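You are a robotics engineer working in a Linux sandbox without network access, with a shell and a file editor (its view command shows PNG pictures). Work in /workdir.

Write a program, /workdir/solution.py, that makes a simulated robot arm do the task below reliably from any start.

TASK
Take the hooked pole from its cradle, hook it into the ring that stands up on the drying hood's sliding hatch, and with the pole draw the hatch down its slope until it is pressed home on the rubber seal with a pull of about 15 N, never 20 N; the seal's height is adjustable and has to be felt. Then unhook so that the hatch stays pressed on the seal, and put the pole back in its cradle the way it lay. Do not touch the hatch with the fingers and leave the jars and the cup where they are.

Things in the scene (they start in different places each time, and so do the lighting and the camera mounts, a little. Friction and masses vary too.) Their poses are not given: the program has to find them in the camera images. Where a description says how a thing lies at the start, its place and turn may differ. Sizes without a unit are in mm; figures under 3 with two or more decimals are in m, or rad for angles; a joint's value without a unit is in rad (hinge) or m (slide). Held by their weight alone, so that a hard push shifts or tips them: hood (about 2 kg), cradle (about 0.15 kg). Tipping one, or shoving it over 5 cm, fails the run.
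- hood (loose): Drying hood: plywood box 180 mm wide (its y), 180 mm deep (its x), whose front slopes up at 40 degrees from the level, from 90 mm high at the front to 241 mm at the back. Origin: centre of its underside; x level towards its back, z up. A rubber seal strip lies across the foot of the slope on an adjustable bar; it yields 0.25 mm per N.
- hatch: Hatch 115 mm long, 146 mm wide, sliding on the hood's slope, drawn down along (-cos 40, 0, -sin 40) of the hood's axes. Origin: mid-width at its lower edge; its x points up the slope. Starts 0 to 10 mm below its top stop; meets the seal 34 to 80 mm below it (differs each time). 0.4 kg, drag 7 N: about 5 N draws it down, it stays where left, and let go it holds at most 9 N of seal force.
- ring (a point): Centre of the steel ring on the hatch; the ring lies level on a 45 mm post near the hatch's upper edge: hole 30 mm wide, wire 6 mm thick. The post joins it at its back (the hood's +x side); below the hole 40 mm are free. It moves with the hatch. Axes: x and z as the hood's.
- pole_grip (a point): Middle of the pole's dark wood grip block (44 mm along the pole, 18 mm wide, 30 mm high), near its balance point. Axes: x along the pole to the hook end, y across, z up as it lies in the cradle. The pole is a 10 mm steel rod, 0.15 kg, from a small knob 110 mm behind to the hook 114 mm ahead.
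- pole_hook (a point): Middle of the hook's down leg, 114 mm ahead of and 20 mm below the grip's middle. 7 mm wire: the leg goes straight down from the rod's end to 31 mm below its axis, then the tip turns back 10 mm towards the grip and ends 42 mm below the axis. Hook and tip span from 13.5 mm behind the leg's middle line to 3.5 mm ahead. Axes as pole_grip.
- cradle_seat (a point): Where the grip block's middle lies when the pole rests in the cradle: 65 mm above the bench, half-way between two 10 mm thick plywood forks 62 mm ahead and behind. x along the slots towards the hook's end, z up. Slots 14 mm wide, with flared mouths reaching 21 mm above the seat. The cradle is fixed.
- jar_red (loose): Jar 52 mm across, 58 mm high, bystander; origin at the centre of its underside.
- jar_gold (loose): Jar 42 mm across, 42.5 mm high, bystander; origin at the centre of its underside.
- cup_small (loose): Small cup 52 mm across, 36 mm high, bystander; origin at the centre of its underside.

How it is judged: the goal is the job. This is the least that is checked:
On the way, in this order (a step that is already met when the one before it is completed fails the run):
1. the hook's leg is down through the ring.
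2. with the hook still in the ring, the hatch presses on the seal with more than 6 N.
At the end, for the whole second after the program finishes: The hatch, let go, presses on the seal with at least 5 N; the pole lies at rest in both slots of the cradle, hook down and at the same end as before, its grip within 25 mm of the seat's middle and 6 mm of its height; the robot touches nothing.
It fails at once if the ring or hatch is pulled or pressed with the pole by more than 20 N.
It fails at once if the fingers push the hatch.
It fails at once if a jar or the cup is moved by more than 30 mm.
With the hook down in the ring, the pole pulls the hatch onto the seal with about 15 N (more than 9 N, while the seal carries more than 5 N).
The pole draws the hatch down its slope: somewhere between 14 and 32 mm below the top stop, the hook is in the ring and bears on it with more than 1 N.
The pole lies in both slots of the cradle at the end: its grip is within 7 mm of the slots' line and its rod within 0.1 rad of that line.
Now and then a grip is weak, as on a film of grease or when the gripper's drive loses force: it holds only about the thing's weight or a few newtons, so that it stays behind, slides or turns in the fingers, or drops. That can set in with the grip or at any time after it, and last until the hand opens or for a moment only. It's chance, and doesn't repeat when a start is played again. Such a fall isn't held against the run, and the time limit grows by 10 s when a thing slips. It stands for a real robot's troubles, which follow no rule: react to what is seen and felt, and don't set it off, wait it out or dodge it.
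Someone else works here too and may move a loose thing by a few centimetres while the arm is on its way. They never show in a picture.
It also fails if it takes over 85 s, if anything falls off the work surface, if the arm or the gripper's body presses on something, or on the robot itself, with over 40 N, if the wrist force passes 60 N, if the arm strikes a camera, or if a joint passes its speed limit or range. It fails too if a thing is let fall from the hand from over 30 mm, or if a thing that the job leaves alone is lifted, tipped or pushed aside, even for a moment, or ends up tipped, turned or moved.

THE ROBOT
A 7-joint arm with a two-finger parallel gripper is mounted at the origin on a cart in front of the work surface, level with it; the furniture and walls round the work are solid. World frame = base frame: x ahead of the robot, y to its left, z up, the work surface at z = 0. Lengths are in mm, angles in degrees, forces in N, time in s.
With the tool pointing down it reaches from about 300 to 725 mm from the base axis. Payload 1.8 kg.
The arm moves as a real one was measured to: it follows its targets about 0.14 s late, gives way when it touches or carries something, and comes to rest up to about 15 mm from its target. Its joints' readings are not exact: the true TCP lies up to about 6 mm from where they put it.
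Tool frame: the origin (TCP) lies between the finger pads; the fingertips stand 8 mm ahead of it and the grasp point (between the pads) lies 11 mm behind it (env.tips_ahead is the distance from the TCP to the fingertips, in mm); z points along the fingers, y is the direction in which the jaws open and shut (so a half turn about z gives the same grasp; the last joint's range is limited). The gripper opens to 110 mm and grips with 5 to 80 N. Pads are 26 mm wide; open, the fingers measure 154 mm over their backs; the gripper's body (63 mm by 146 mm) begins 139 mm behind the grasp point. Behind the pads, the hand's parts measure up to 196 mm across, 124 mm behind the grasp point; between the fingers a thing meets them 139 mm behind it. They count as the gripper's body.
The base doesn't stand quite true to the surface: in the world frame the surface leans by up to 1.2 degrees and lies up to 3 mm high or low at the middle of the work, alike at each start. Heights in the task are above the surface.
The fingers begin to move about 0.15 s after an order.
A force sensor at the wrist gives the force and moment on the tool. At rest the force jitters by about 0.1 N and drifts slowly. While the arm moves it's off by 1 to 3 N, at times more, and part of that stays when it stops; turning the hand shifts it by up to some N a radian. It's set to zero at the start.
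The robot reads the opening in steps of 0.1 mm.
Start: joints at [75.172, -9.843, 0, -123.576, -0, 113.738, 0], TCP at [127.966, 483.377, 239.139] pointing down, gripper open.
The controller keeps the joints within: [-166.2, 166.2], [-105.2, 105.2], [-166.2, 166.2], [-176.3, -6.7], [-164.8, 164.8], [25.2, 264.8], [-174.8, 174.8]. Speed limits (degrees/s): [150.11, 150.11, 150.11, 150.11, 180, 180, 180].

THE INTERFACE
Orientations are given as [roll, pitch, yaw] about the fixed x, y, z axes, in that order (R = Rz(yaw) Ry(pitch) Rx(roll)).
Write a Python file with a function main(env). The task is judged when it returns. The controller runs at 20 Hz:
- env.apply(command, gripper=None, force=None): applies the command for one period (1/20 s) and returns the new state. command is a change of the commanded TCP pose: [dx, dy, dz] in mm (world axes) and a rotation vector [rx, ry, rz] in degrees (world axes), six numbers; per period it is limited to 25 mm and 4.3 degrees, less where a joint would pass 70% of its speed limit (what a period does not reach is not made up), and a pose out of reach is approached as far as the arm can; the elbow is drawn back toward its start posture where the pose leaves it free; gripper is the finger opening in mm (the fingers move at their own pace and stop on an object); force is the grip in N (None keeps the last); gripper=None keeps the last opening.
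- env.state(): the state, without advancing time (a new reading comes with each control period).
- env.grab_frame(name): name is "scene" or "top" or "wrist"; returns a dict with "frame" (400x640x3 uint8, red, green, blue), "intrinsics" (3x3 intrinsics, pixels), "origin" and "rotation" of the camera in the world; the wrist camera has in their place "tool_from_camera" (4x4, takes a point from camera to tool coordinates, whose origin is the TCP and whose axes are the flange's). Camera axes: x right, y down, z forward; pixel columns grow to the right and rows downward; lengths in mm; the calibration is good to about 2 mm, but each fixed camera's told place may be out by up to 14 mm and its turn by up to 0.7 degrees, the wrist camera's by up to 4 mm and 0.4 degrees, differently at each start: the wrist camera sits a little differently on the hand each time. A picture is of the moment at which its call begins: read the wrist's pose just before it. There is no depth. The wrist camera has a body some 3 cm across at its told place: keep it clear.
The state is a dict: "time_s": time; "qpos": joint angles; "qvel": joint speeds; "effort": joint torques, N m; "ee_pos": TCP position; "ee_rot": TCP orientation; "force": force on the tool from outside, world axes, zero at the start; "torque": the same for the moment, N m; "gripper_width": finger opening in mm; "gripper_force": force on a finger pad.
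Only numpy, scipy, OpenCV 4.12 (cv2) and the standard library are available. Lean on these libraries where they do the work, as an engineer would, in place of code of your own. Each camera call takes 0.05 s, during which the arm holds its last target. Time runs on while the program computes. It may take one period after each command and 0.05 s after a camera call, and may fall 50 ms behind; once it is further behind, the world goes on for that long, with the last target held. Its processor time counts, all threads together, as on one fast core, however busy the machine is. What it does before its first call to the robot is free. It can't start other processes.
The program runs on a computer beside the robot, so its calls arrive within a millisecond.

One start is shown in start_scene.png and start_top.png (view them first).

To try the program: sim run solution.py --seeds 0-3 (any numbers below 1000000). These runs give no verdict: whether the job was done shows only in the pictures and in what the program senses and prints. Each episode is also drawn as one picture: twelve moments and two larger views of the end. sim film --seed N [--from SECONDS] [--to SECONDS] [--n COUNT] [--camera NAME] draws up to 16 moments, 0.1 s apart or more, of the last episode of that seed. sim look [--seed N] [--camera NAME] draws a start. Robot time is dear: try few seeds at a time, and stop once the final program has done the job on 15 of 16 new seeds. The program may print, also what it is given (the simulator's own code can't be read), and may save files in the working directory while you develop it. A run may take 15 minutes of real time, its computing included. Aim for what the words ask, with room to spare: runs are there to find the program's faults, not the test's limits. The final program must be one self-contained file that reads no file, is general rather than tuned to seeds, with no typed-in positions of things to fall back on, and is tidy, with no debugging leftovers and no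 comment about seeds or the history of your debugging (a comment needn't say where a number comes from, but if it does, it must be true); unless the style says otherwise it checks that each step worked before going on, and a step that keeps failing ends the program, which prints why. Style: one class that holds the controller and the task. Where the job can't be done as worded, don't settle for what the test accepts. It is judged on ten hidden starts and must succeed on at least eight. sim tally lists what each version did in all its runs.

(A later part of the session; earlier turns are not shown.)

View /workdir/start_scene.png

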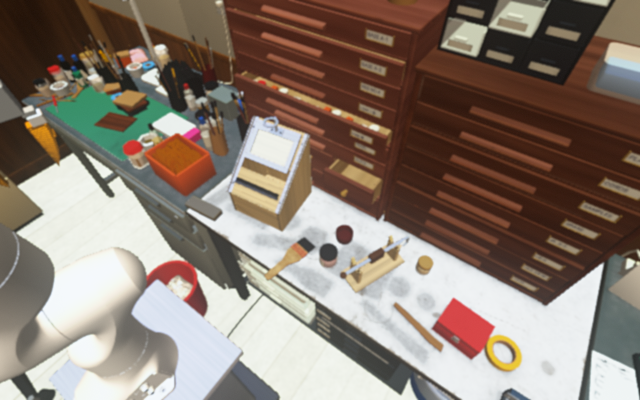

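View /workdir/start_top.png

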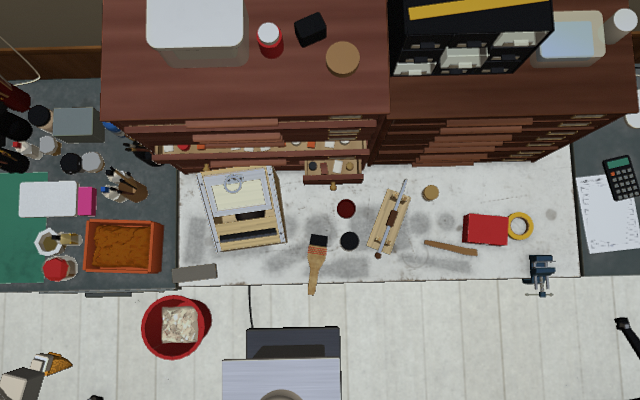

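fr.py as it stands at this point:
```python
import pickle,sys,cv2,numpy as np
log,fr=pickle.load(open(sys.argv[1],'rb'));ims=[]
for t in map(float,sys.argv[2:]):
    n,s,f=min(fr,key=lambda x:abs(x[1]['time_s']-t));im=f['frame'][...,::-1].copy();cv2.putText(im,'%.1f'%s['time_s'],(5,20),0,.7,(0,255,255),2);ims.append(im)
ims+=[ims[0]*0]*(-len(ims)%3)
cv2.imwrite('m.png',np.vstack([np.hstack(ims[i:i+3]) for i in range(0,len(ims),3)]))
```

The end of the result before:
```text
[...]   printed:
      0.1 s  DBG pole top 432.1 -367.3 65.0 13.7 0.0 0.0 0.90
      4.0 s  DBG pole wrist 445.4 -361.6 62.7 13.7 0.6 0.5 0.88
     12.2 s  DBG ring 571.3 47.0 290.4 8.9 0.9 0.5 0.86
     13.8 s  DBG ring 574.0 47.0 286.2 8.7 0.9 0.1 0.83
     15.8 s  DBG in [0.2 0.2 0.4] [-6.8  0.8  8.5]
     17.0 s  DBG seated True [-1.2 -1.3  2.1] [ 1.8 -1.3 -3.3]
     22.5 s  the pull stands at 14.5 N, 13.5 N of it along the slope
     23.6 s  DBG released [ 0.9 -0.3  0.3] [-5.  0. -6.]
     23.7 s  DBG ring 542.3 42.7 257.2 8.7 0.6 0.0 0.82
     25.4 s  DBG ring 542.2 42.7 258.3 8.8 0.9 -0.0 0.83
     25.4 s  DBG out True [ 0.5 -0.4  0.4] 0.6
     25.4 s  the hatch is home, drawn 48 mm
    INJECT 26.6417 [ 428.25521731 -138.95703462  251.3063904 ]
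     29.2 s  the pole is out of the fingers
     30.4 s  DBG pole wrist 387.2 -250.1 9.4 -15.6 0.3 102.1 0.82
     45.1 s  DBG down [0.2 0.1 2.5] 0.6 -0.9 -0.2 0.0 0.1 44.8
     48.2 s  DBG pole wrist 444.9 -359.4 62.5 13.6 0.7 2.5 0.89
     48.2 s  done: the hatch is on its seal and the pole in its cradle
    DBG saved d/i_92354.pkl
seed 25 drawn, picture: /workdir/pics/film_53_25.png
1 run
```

```bash
cd /workdir; sim run solution.py --seeds 100-115 > f.txt; grep -vE "printed:|drawn, pic" f.txt | sed 's/peaks (forces.*limit)//' | cut -c1-170; grep "drawn, pic" f.txt | head -2
```

```text
seed 100: ran (36.57 s, 1.12 s of it while the program computed)
  : {'wrist_N': 13.35, 'joint_speed': 0.48}
     22.6 s  the pull stands at 14.8 N, 13.8 N of it along the slope
     25.5 s  the hatch is home, drawn 60 mm
     35.0 s  done: the hatch is on its seal and the pole in its cradle
seed 101: ran (62.71 s, 2.11 s of it while the program computed)
  : {'wrist_N': 13.52, 'joint_speed': 0.4}
     18.1 s  the pole has slipped in the fingers
     19.9 s  the hatch is not home yet, drawn 0 mm
     48.4 s  the pull stands at 14.9 N, 13.9 N of it along the slope
     51.4 s  the hatch is home, drawn 54 mm
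     61.1 s  done: the hatch is on its seal and the pole in its cradle
seed 102: ran (42.78 s, 2.33 s of it while the program computed)
  : {'wrist_N': 14.06, 'joint_speed': 0.49}; upsets: ['hood was moved 26 mm at 14.6 s']
     17.5 s  the hatch is not home yet, drawn 0 mm
     29.0 s  the pull stands at 14.8 N, 13.9 N of it along the slope
     31.8 s  the hatch is home, drawn 56 mm
     41.2 s  done: the hatch is on its seal and the pole in its cradle
seed 103: ran (39.28 s, 2.18 s of it while the program computed)
  : {'wrist_N': 13.92, 'joint_speed': 0.49}; upsets: ['hood was moved 18 mm at 14.4 s']
     16.4 s  the hatch is not home yet, drawn 0 mm
     26.1 s  the pull stands at 14.9 N, 13.9 N of it along the slope
     28.8 s  the hatch is home, drawn 37 mm
     37.7 s  done: the hatch is on its seal and the pole in its cradle
seed 104: ran (35.14 s, 1.19 s of it while the program computed)
  : {'wrist_N': 13.24, 'joint_speed': 0.49}
     21.7 s  the pull stands at 14.4 N, 13.4 N of it along the slope
     24.6 s  the hatch is home, drawn 43 mm
     33.6 s  done: the hatch is on its seal and the pole in its cradle
seed 105: ran (50.1 s, 2.15 s of it while the program computed)
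  : {'wrist_N': 12.78, 'joint_speed': 0.39}; upsets: ['hood was moved 29 mm at 22.1 s']
     22.9 s  the hook does not bear on the ring
     25.5 s  the hatch is not home yet, drawn 66 mm
     36.0 s  the pull stands at 14.6 N, 13.7 N of it along the slope
     39.0 s  the hatch is home, drawn 93 mm
     48.5 s  done: the hatch is on its seal and the pole in its cradle
seed 106: ran (36.28 s, 1.32 s of it while the program computed)
  : {'wrist_N': 13.76, 'joint_speed': 0.38}
     22.4 s  the pull stands at 14.7 N, 14.1 N of it along the slope
     25.3 s  the hatch is home, drawn 42 mm
     34.7 s  done: the hatch is on its seal and the pole in its cradle
seed 107: ran (40.19 s, 1.34 s of it while the program computed)
  : {'wrist_N': 12.7, 'joint_speed': 0.47}
     25.9 s  the pull stands at 14.5 N, 13.6 N of it along the slope
     28.7 s  the hatch is home, drawn 73 mm
     38.6 s  done: the hatch is on its seal and the pole in its cradle
seed 108: ran (45.65 s, 2.4 s of it while the program computed)
  : {'wrist_N': 13.31, 'joint_speed': 0.63}; upsets: ['hood was moved 27 mm at 13.9 s']
     17.5 s  the hook does not bear on the ring
     20.3 s  the hatch is not home yet, drawn 0 mm
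     32.7 s  the pull stands at 15.0 N, 13.8 N of it along the slope
     35.5 s  the hatch is home, drawn 78 mm
     44.1 s  done: the hatch is on its seal and the pole in its cradle
seed 109: ran (37.62 s, 1.37 s of it while the program computed)
  : {'wrist_N': 13.38, 'joint_speed': 0.51}
     23.8 s  the pull stands at 14.7 N, 13.8 N of it along the slope
     26.7 s  the hatch is home, drawn 69 mm
     36.0 s  done: the hatch is on its seal and the pole in its cradle
seed 110: ran (37.78 s, 1.32 s of it while the program computed)
  : {'wrist_N': 13.38, 'joint_speed': 0.45}
     23.9 s  the pull stands at 14.9 N, 13.9 N of it along the slope
     26.7 s  the hatch is home, drawn 75 mm
     36.2 s  done: the hatch is on its seal and the pole in its cradle
seed 111: ran (38.3 s, 1.4 s of it while the program computed)
  : {'wrist_N': 13.01, 'joint_speed': 0.44}
     24.1 s  the pull stands at 14.8 N, 14.1 N of it along the slope
     26.9 s  the hatch is home, drawn 45 mm
     36.7 s  done: the hatch is on its seal and the pole in its cradle
seed 112: ran (35.52 s, 1.22 s of it while the program computed)
  : {'wrist_N': 13.77, 'joint_speed': 0.5}
     21.8 s  the pull stands at 14.3 N, 13.5 N of it along the slope
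     24.7 s  the hatch is home, drawn 38 mm
     33.9 s  done: the hatch is on its seal and the pole in its cradle
seed 113: ran (35.69 s, 1.39 s of it while the program computed)
  : {'wrist_N': 13.3, 'joint_speed': 0.41}
     22.5 s  the pull stands at 14.7 N, 13.6 N of it along the slope
     25.3 s  the hatch is home, drawn 58 mm
     34.1 s  done: the hatch is on its seal and the pole in its cradle
seed 114: ran (36.8 s, 1.35 s of it while the program computed)
  : {'wrist_N': 13.13, 'joint_speed': 0.52}
     23.5 s  the pull stands at 14.5 N, 13.4 N of it along the slope
     26.4 s  the hatch is home, drawn 66 mm
     35.2 s  done: the hatch is on its seal and the pole in its cradle
seed 115: ran (60.16 s, 2.21 s of it while the program computed)
  : {'wrist_N': 12.81, 'joint_speed': 0.41}
     17.7 s  the pole has slipped in the fingers
     19.4 s  the hatch is not home yet, drawn 0 mm
     46.1 s  the pull stands at 14.5 N, 13.2 N of it along the slope
     48.9 s  the hatch is home, drawn 34 mm
     58.5 s  done: the hatch is on its seal and the pole in its cradle
16 run
seed 100 drawn, picture: /workdir/pics/film_69_100.png
seed 101 drawn, picture: /workdir/pics/film_69_101.png
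```

```bash
cd /workdir; python3 -c "
import cv2,numpy as np
t=[]
for s in range(100,116):
    im=cv2.imread(f'pics/film_69_{s}.png')
    a=cv2.resize(im[825:975,700:1060],None,fx=1.4,fy=1.4,interpolation=cv2.INTER_CUBIC);b=cv2.resize(im[690:1070,260:400],(77,210),interpolation=cv2.INTER_AREA)
    x=np.hstack([a,b]);cv2.putText(x,str(s),(3,18),0,.6,(0,255,255),2);t.append(x)
cv2.imwrite('m.png',np.vstack([np.hstack(t[i:i+4]) for i in range(0,16,4)]))"; sim film --seed 105 --from 21 --to 27 --n 16 --camera wrist; sim film --seed 108 --from 13.4 --to 21 --n 16 --camera wrist
```

View /workdir/m.png

```text
picture: /workdir/pics/part_2_105.png
picture: /workdir/pics/part_3_108.png
```

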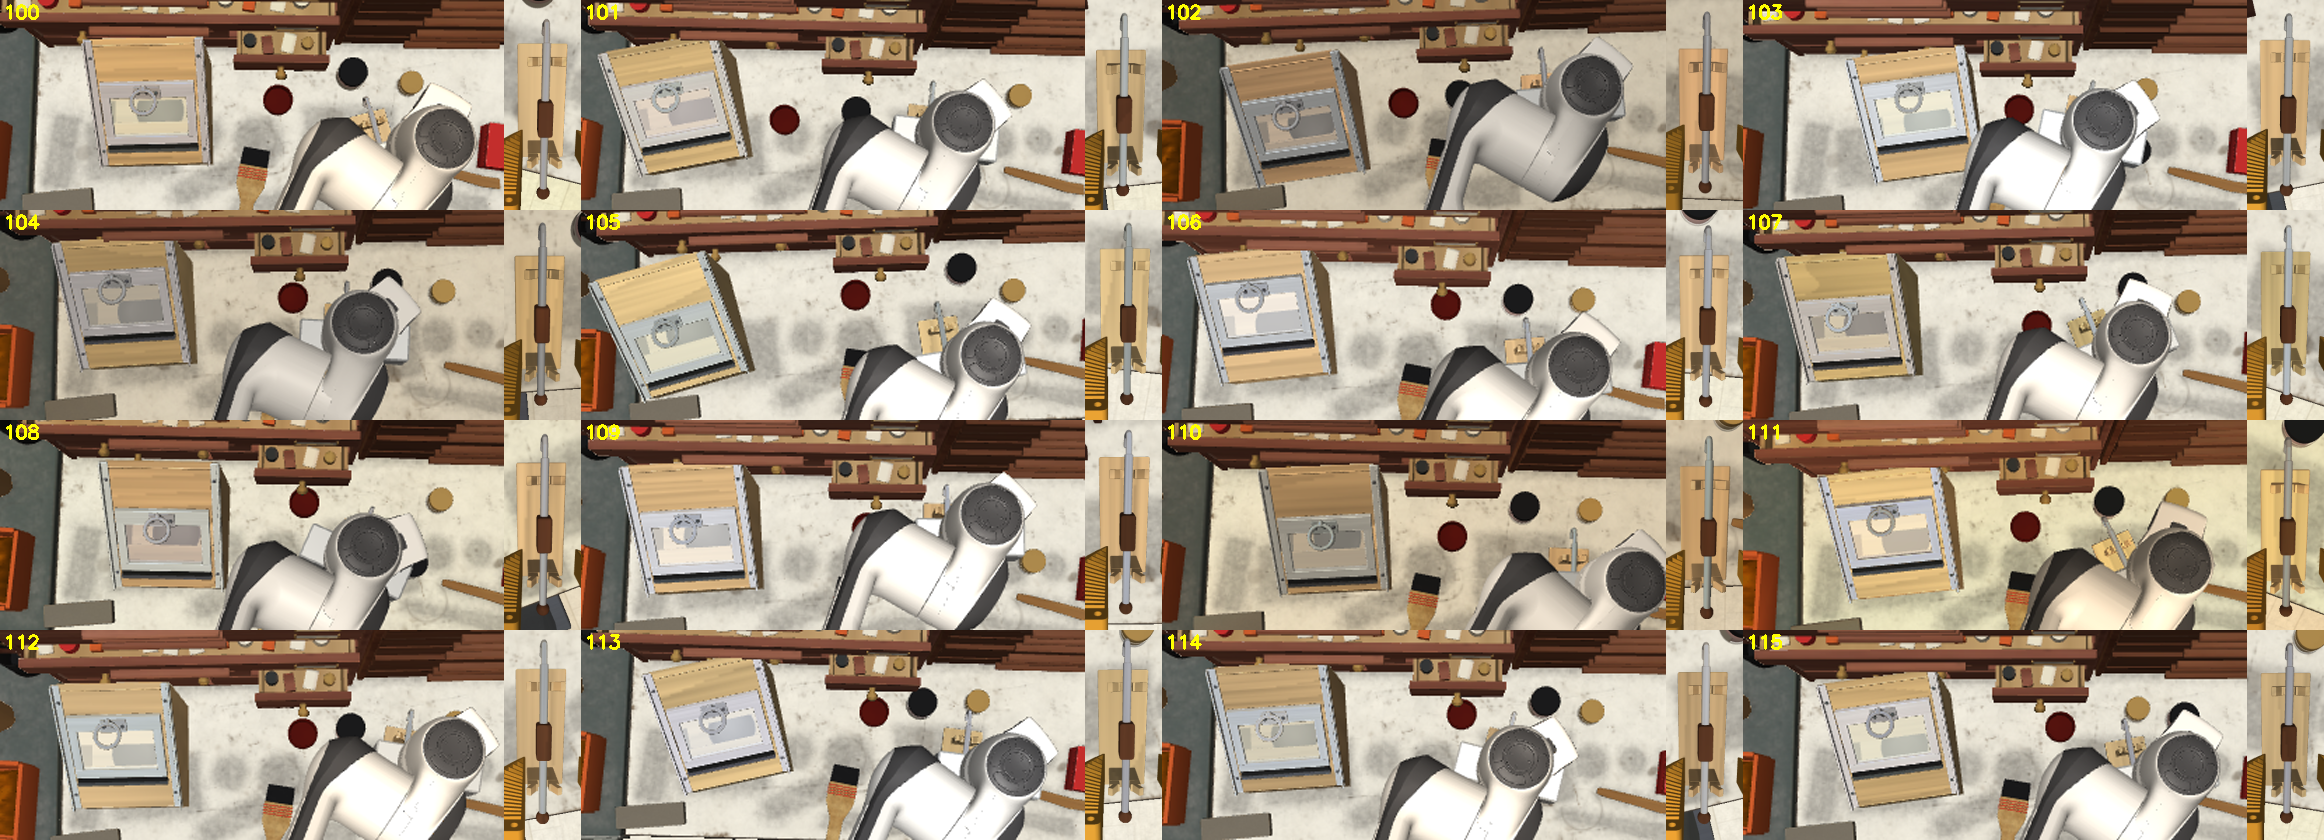

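View /workdir/pics/part_2_105.png

View /workdir/pics/part_3_108.png

```bash
cd /workdir; sim tally solution.py; grep -nE "DBG|dbg|seed|pickle|open\(" solution.py; grep -c "^class " solution.py; sed -n 1,110p solution.py
```

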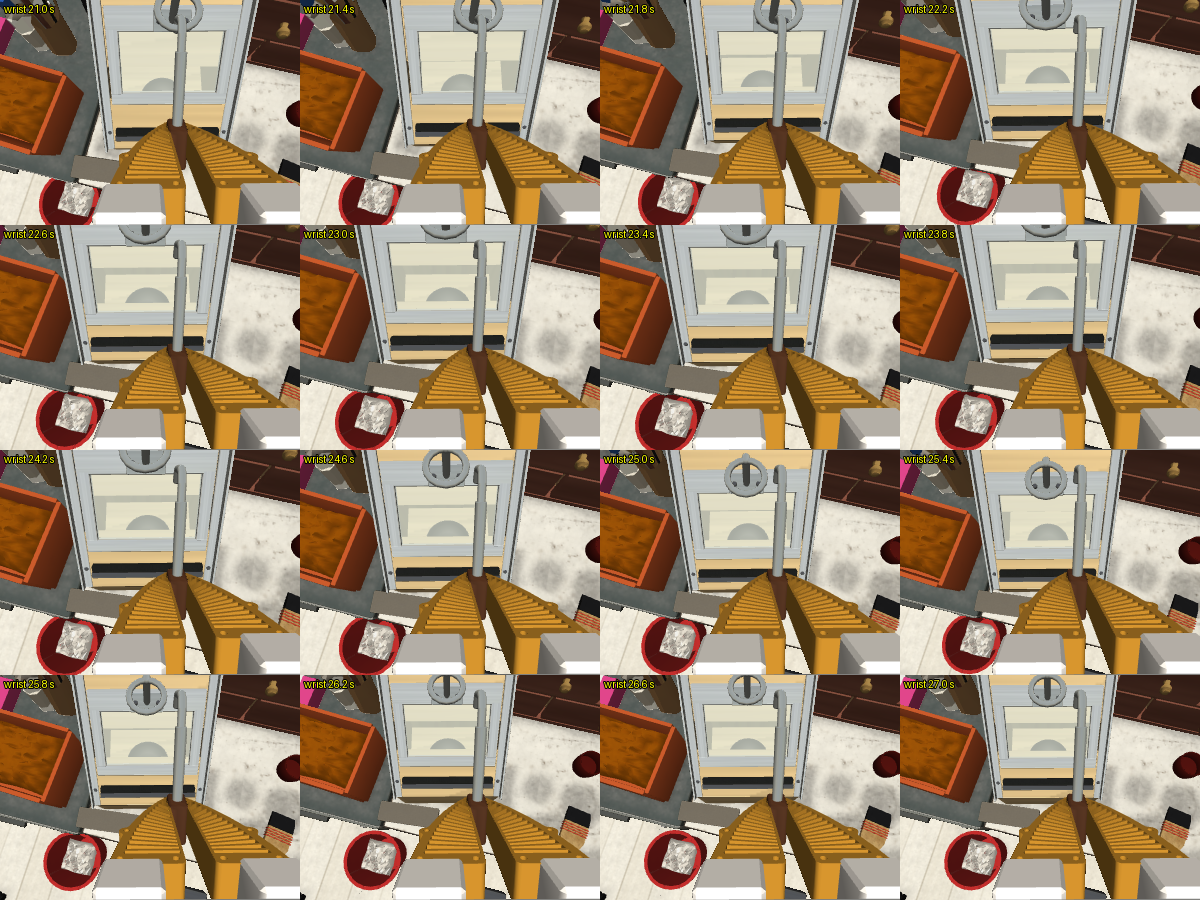

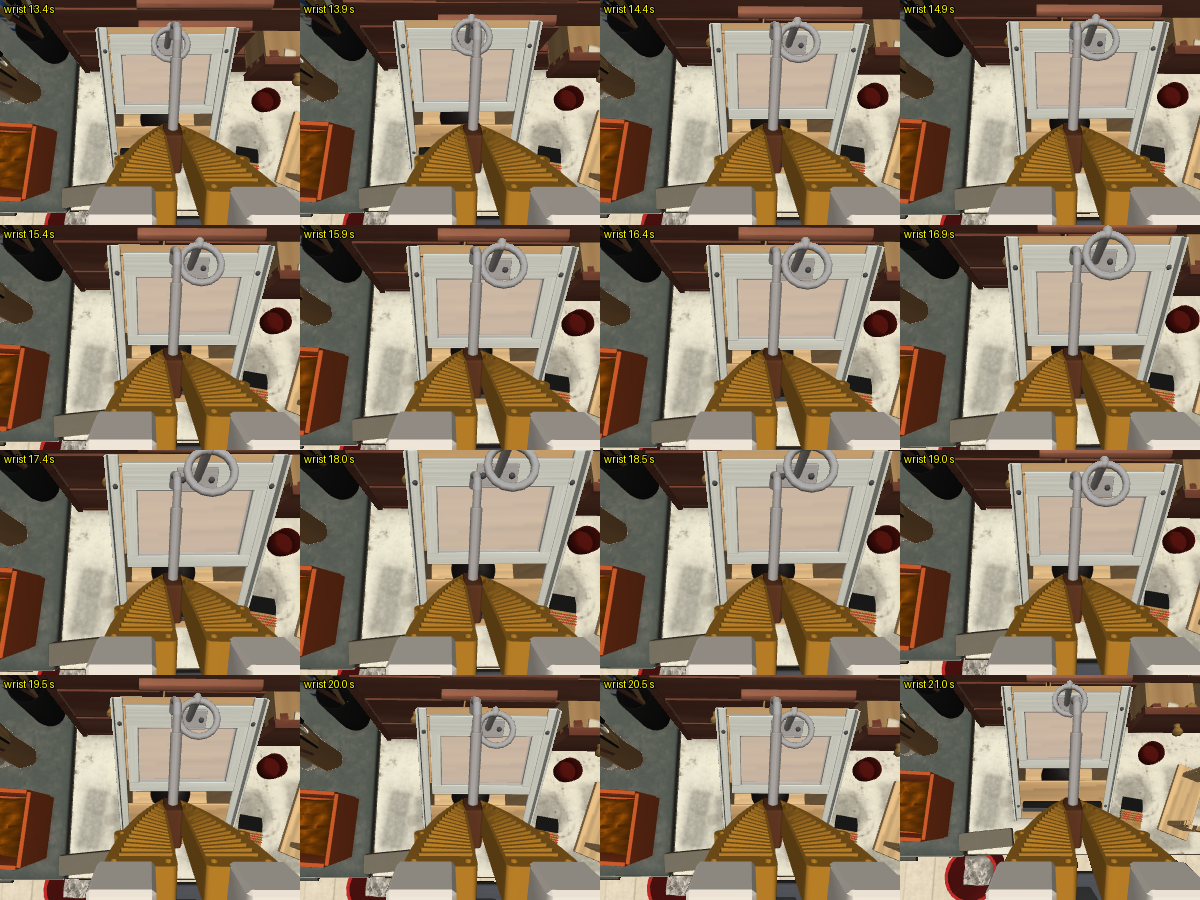

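```text
versions 1-10: 25 runs
version 11, dev.py: 3 runs, on seeds 7-8,13; peak wrist force 14 N, highest fall 0 mm, largest shift of a thing to be left alone 0 mm
version 12, dev.py: 12 runs, on seeds 14-25; peak wrist force 14 N, highest fall 0 mm, largest shift of a thing to be left alone 0 mm
version 13, di.py: 3 runs, on seeds 4,7,9; peak wrist force 18 N, highest fall 154 mm, largest shift of a thing to be left alone 0 mm
version 14, di.py: 2 runs, on seeds 4,7; peak wrist force 14 N, highest fall 160 mm, largest shift of a thing to be left alone 66 mm
version 15, di.py: 1 runs, on seeds 8; peak wrist force 13 N, highest fall 1 mm, largest shift of a thing to be left alone 0 mm
version 16, di.py: 1 runs, on seeds 10; peak wrist force 13 N, highest fall 0 mm, largest shift of a thing to be left alone 0 mm
version 17, di.py: 1 runs, on seeds 11; peak wrist force 14 N, highest fall 0 mm, largest shift of a thing to be left alone 0 mm
version 18, p3.py: 2 runs, on seeds 8,21; peak wrist force 14 N, highest fall 2 mm, largest shift of a thing to be left alone 0 mm
version 19, dev.py: 1 runs, on seeds 18; peak wrist force 13 N, highest fall 0 mm, largest shift of a thing to be left alone 0 mm
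version 20, di.py: 1 runs, on seeds 12; peak wrist force 13 N, highest fall 9 mm, largest shift of a thing to be left alone 0 mm
version 21, di.py: 1 runs, on seeds 25; peak wrist force 13 N, highest fall 173 mm, largest shift of a thing to be left alone 0 mm
version 22, solution.py as it stands: 16 runs, on seeds 100-115; peak wrist force 14 N, highest fall 0 mm, largest shift of a thing to be left alone 0 mm
1
"""Close the drying hood's hatch with the hooked pole, and put the pole back in its cradle.

The top camera finds the pole and the hood roughly; the wrist camera measures them, and the pole's
seat in the fingers, by fitting outlines to edges. The ring's wire, the seal and the cradle's slots
are felt with the wrist sensor. A pole that slips is laid back in the cradle and gripped afresh.

Lengths are in mm, angles in degrees, forces in N. Poses are 4x4 matrices.
"""
from collections import namedtuple

import cv2
import numpy as np
from scipy.interpolate import PchipInterpolator
from scipy.optimize import least_squares
from scipy.spatial.transform import Rotation

cv2.setNumThreads(1)

# ---------------------------------------------------------------- poses


def pose(position=(0, 0, 0), yaw=0.0, tilt=0.0, roll=0.0):
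    """A pose whose x axis has the given heading and rises by `tilt`."""
    return compose(position, Rotation.from_euler("ZYX", [yaw, -tilt, roll], degrees=True))


def compose(position, rotation):
    matrix = np.eye(4)
    matrix[:3, :3], matrix[:3, 3] = rotation.as_matrix(), position
    return matrix


def place(frame, points):
    """`points`, given in `frame`, in that frame's parent."""
    return np.asarray(points, float) @ frame[:3, :3].T + frame[:3, 3]


def shifted(frame, offset):
    return pose(offset) @ frame


def heading(frame):
    return np.degrees(np.arctan2(frame[1, 0], frame[0, 0]))


def gap(goal, frame):
    """Translation and rotation vector, in world axes, from `frame` to `goal`."""
    turn = Rotation.from_matrix(goal[:3, :3] @ frame[:3, :3].T)
    return np.r_[goal[:3, 3] - frame[:3, 3], turn.as_rotvec(degrees=True)]


def advanced(frame, change):
    """The inverse of gap(): `frame` moved and turned by `change`."""
    turn = Rotation.from_rotvec(change[3:], degrees=True)
    return compose(frame[:3, 3] + change[:3], turn * Rotation.from_matrix(frame[:3, :3]))


inv, norm = np.linalg.inv, np.linalg.norm

# ---------------------------------------------------------------- shapes

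# Solids are convex point clouds, seen by their joint silhouette; marks are flat polygons or lines.
Model = namedtuple("Model", "solids marks")
SLOPE = 40.0
SEAT_HEIGHT, LYING_HEIGHT = 65.0, 9.0  # the pole's axis in the cradle, and fallen on the bench
SEAL_HEIGHT, RING_HEIGHT, RING_BEHIND_SEAL = 135.0, 284.0, 97.0  # mid-range values, to start the search from


def box(xs, ys, zs):
    return np.array([(x, y, z) for x in xs for y in ys for z in zs], float)


def rounded(points, radius):
    """The hull of `points`, grown by `radius`."""
    ball = [(np.cos(b) * np.cos(a), np.cos(b) * np.sin(a), np.sin(b))
            for b in np.radians(range(-90, 91, 30)) for a in np.radians(range(0, 360, 30))]
    return (np.array(points, float)[:, None] + radius * np.unique(np.round(ball, 6), axis=0)).reshape(-1, 3)


def circle(radius, count):
    angles = np.linspace(0, 2 * np.pi, count, endpoint=False)
    return radius * np.c_[np.cos(angles), np.sin(angles)]


def on_slope(xs, ys, depth):
    """A rectangle or line parallel to the hood's slope, in the ring's axes."""
    return place(pose(tilt=SLOPE), box(xs, ys, [-depth]))


# The pole about its grip: block, knob, rod and the four stretches of the hook's wire.
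POLE = Model([rounded(box((-18.3, 18.3), (-5.3, 5.3), (-11.3, 11.3)), 3.7), rounded([(-104.3, 0, 0)], 9),
              np.array([(x, *p) for x in (-104, 90) for p in circle(5.1, 16)]),
              rounded([(85, 0, 0), (107.5, 0, 0)], 3.5), rounded([(107.5, 0, 0), (114, 0, -6.5)], 3.5),
              rounded([(114, 0, -6.5), (114, 0, -31)], 3.5), rounded([(114, 0, -31), (104, 0, -39)], 3.5)], [])
# The hatch about its ring: the ring, the window, the lower and upper edges, and the two rails.
RING = np.c_[circle(18.2, 12), np.zeros(12)]
HATCH = Model([rounded([RING[i - 1], RING[i]], 3.1) for i in range(12)],
              [on_slope((-96.2, -24.1), (-58.8, 58.8), 48.2), on_slope([-111.3], (-70, 70), 46),
               on_slope([3.7], (25, 70), 46), on_slope([3.7], (-70, -25), 46),
               on_slope((-130, -20), [88], 48.3), on_slope((-130, -20), [-88], 48.3)])
# The cradle about its seat: the top of the base plate.
CRADLE = Model([], [box((-85, 85), (-35.2, 35.2), [-57.2])])


def fingertips(opening):
    """The edges that meet at each finger's tip, in the tool frame."""
    lines = [[(13, 0, 8), (-13, 0, 8)], [(-13, 0, 8), (-13, 0, -40)], [(13, 1, 8), (13, 10, -12)]]
    return Model([], [(np.array(line) + (0, opening / 2, 0)) * (1, side, 1) for line in lines for side in (1, -1)])
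```

```bash
cd /workdir; python3 fr.py d/i_98665.pkl 0.1 14.0 16.4; python3 -c "
import cv2,numpy as np,pickle
im=cv2.imread('m.png');ims=[]
for n in ('d/i_98665.pkl','d/i_7272.pkl'):
    l,fr=pickle.load(open(n,'rb'));t=[x for x in fr if x[0]=='top'];ims.append(np.hstack([cv2.resize(x[2]['frame'][140:290,160:480,::-1],None,fx=2.5,fy=2.5) for x in (t[0],t[-1])]));print(t[-1][1]['time_s'])
cv2.imwrite('m.png',np.vstack(ims))"
```

View /workdir/m.png

```text
14.0
14.2333
```

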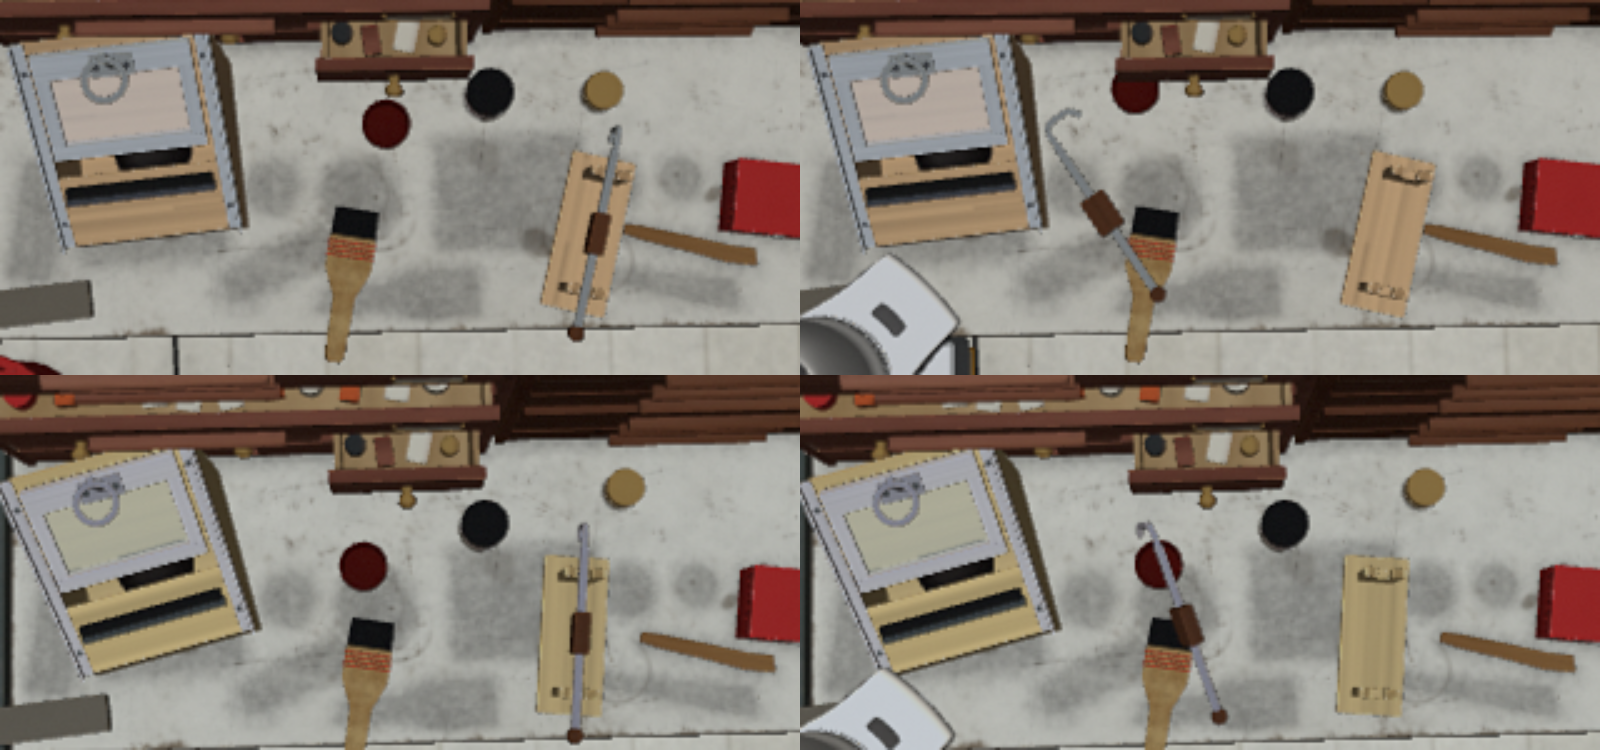

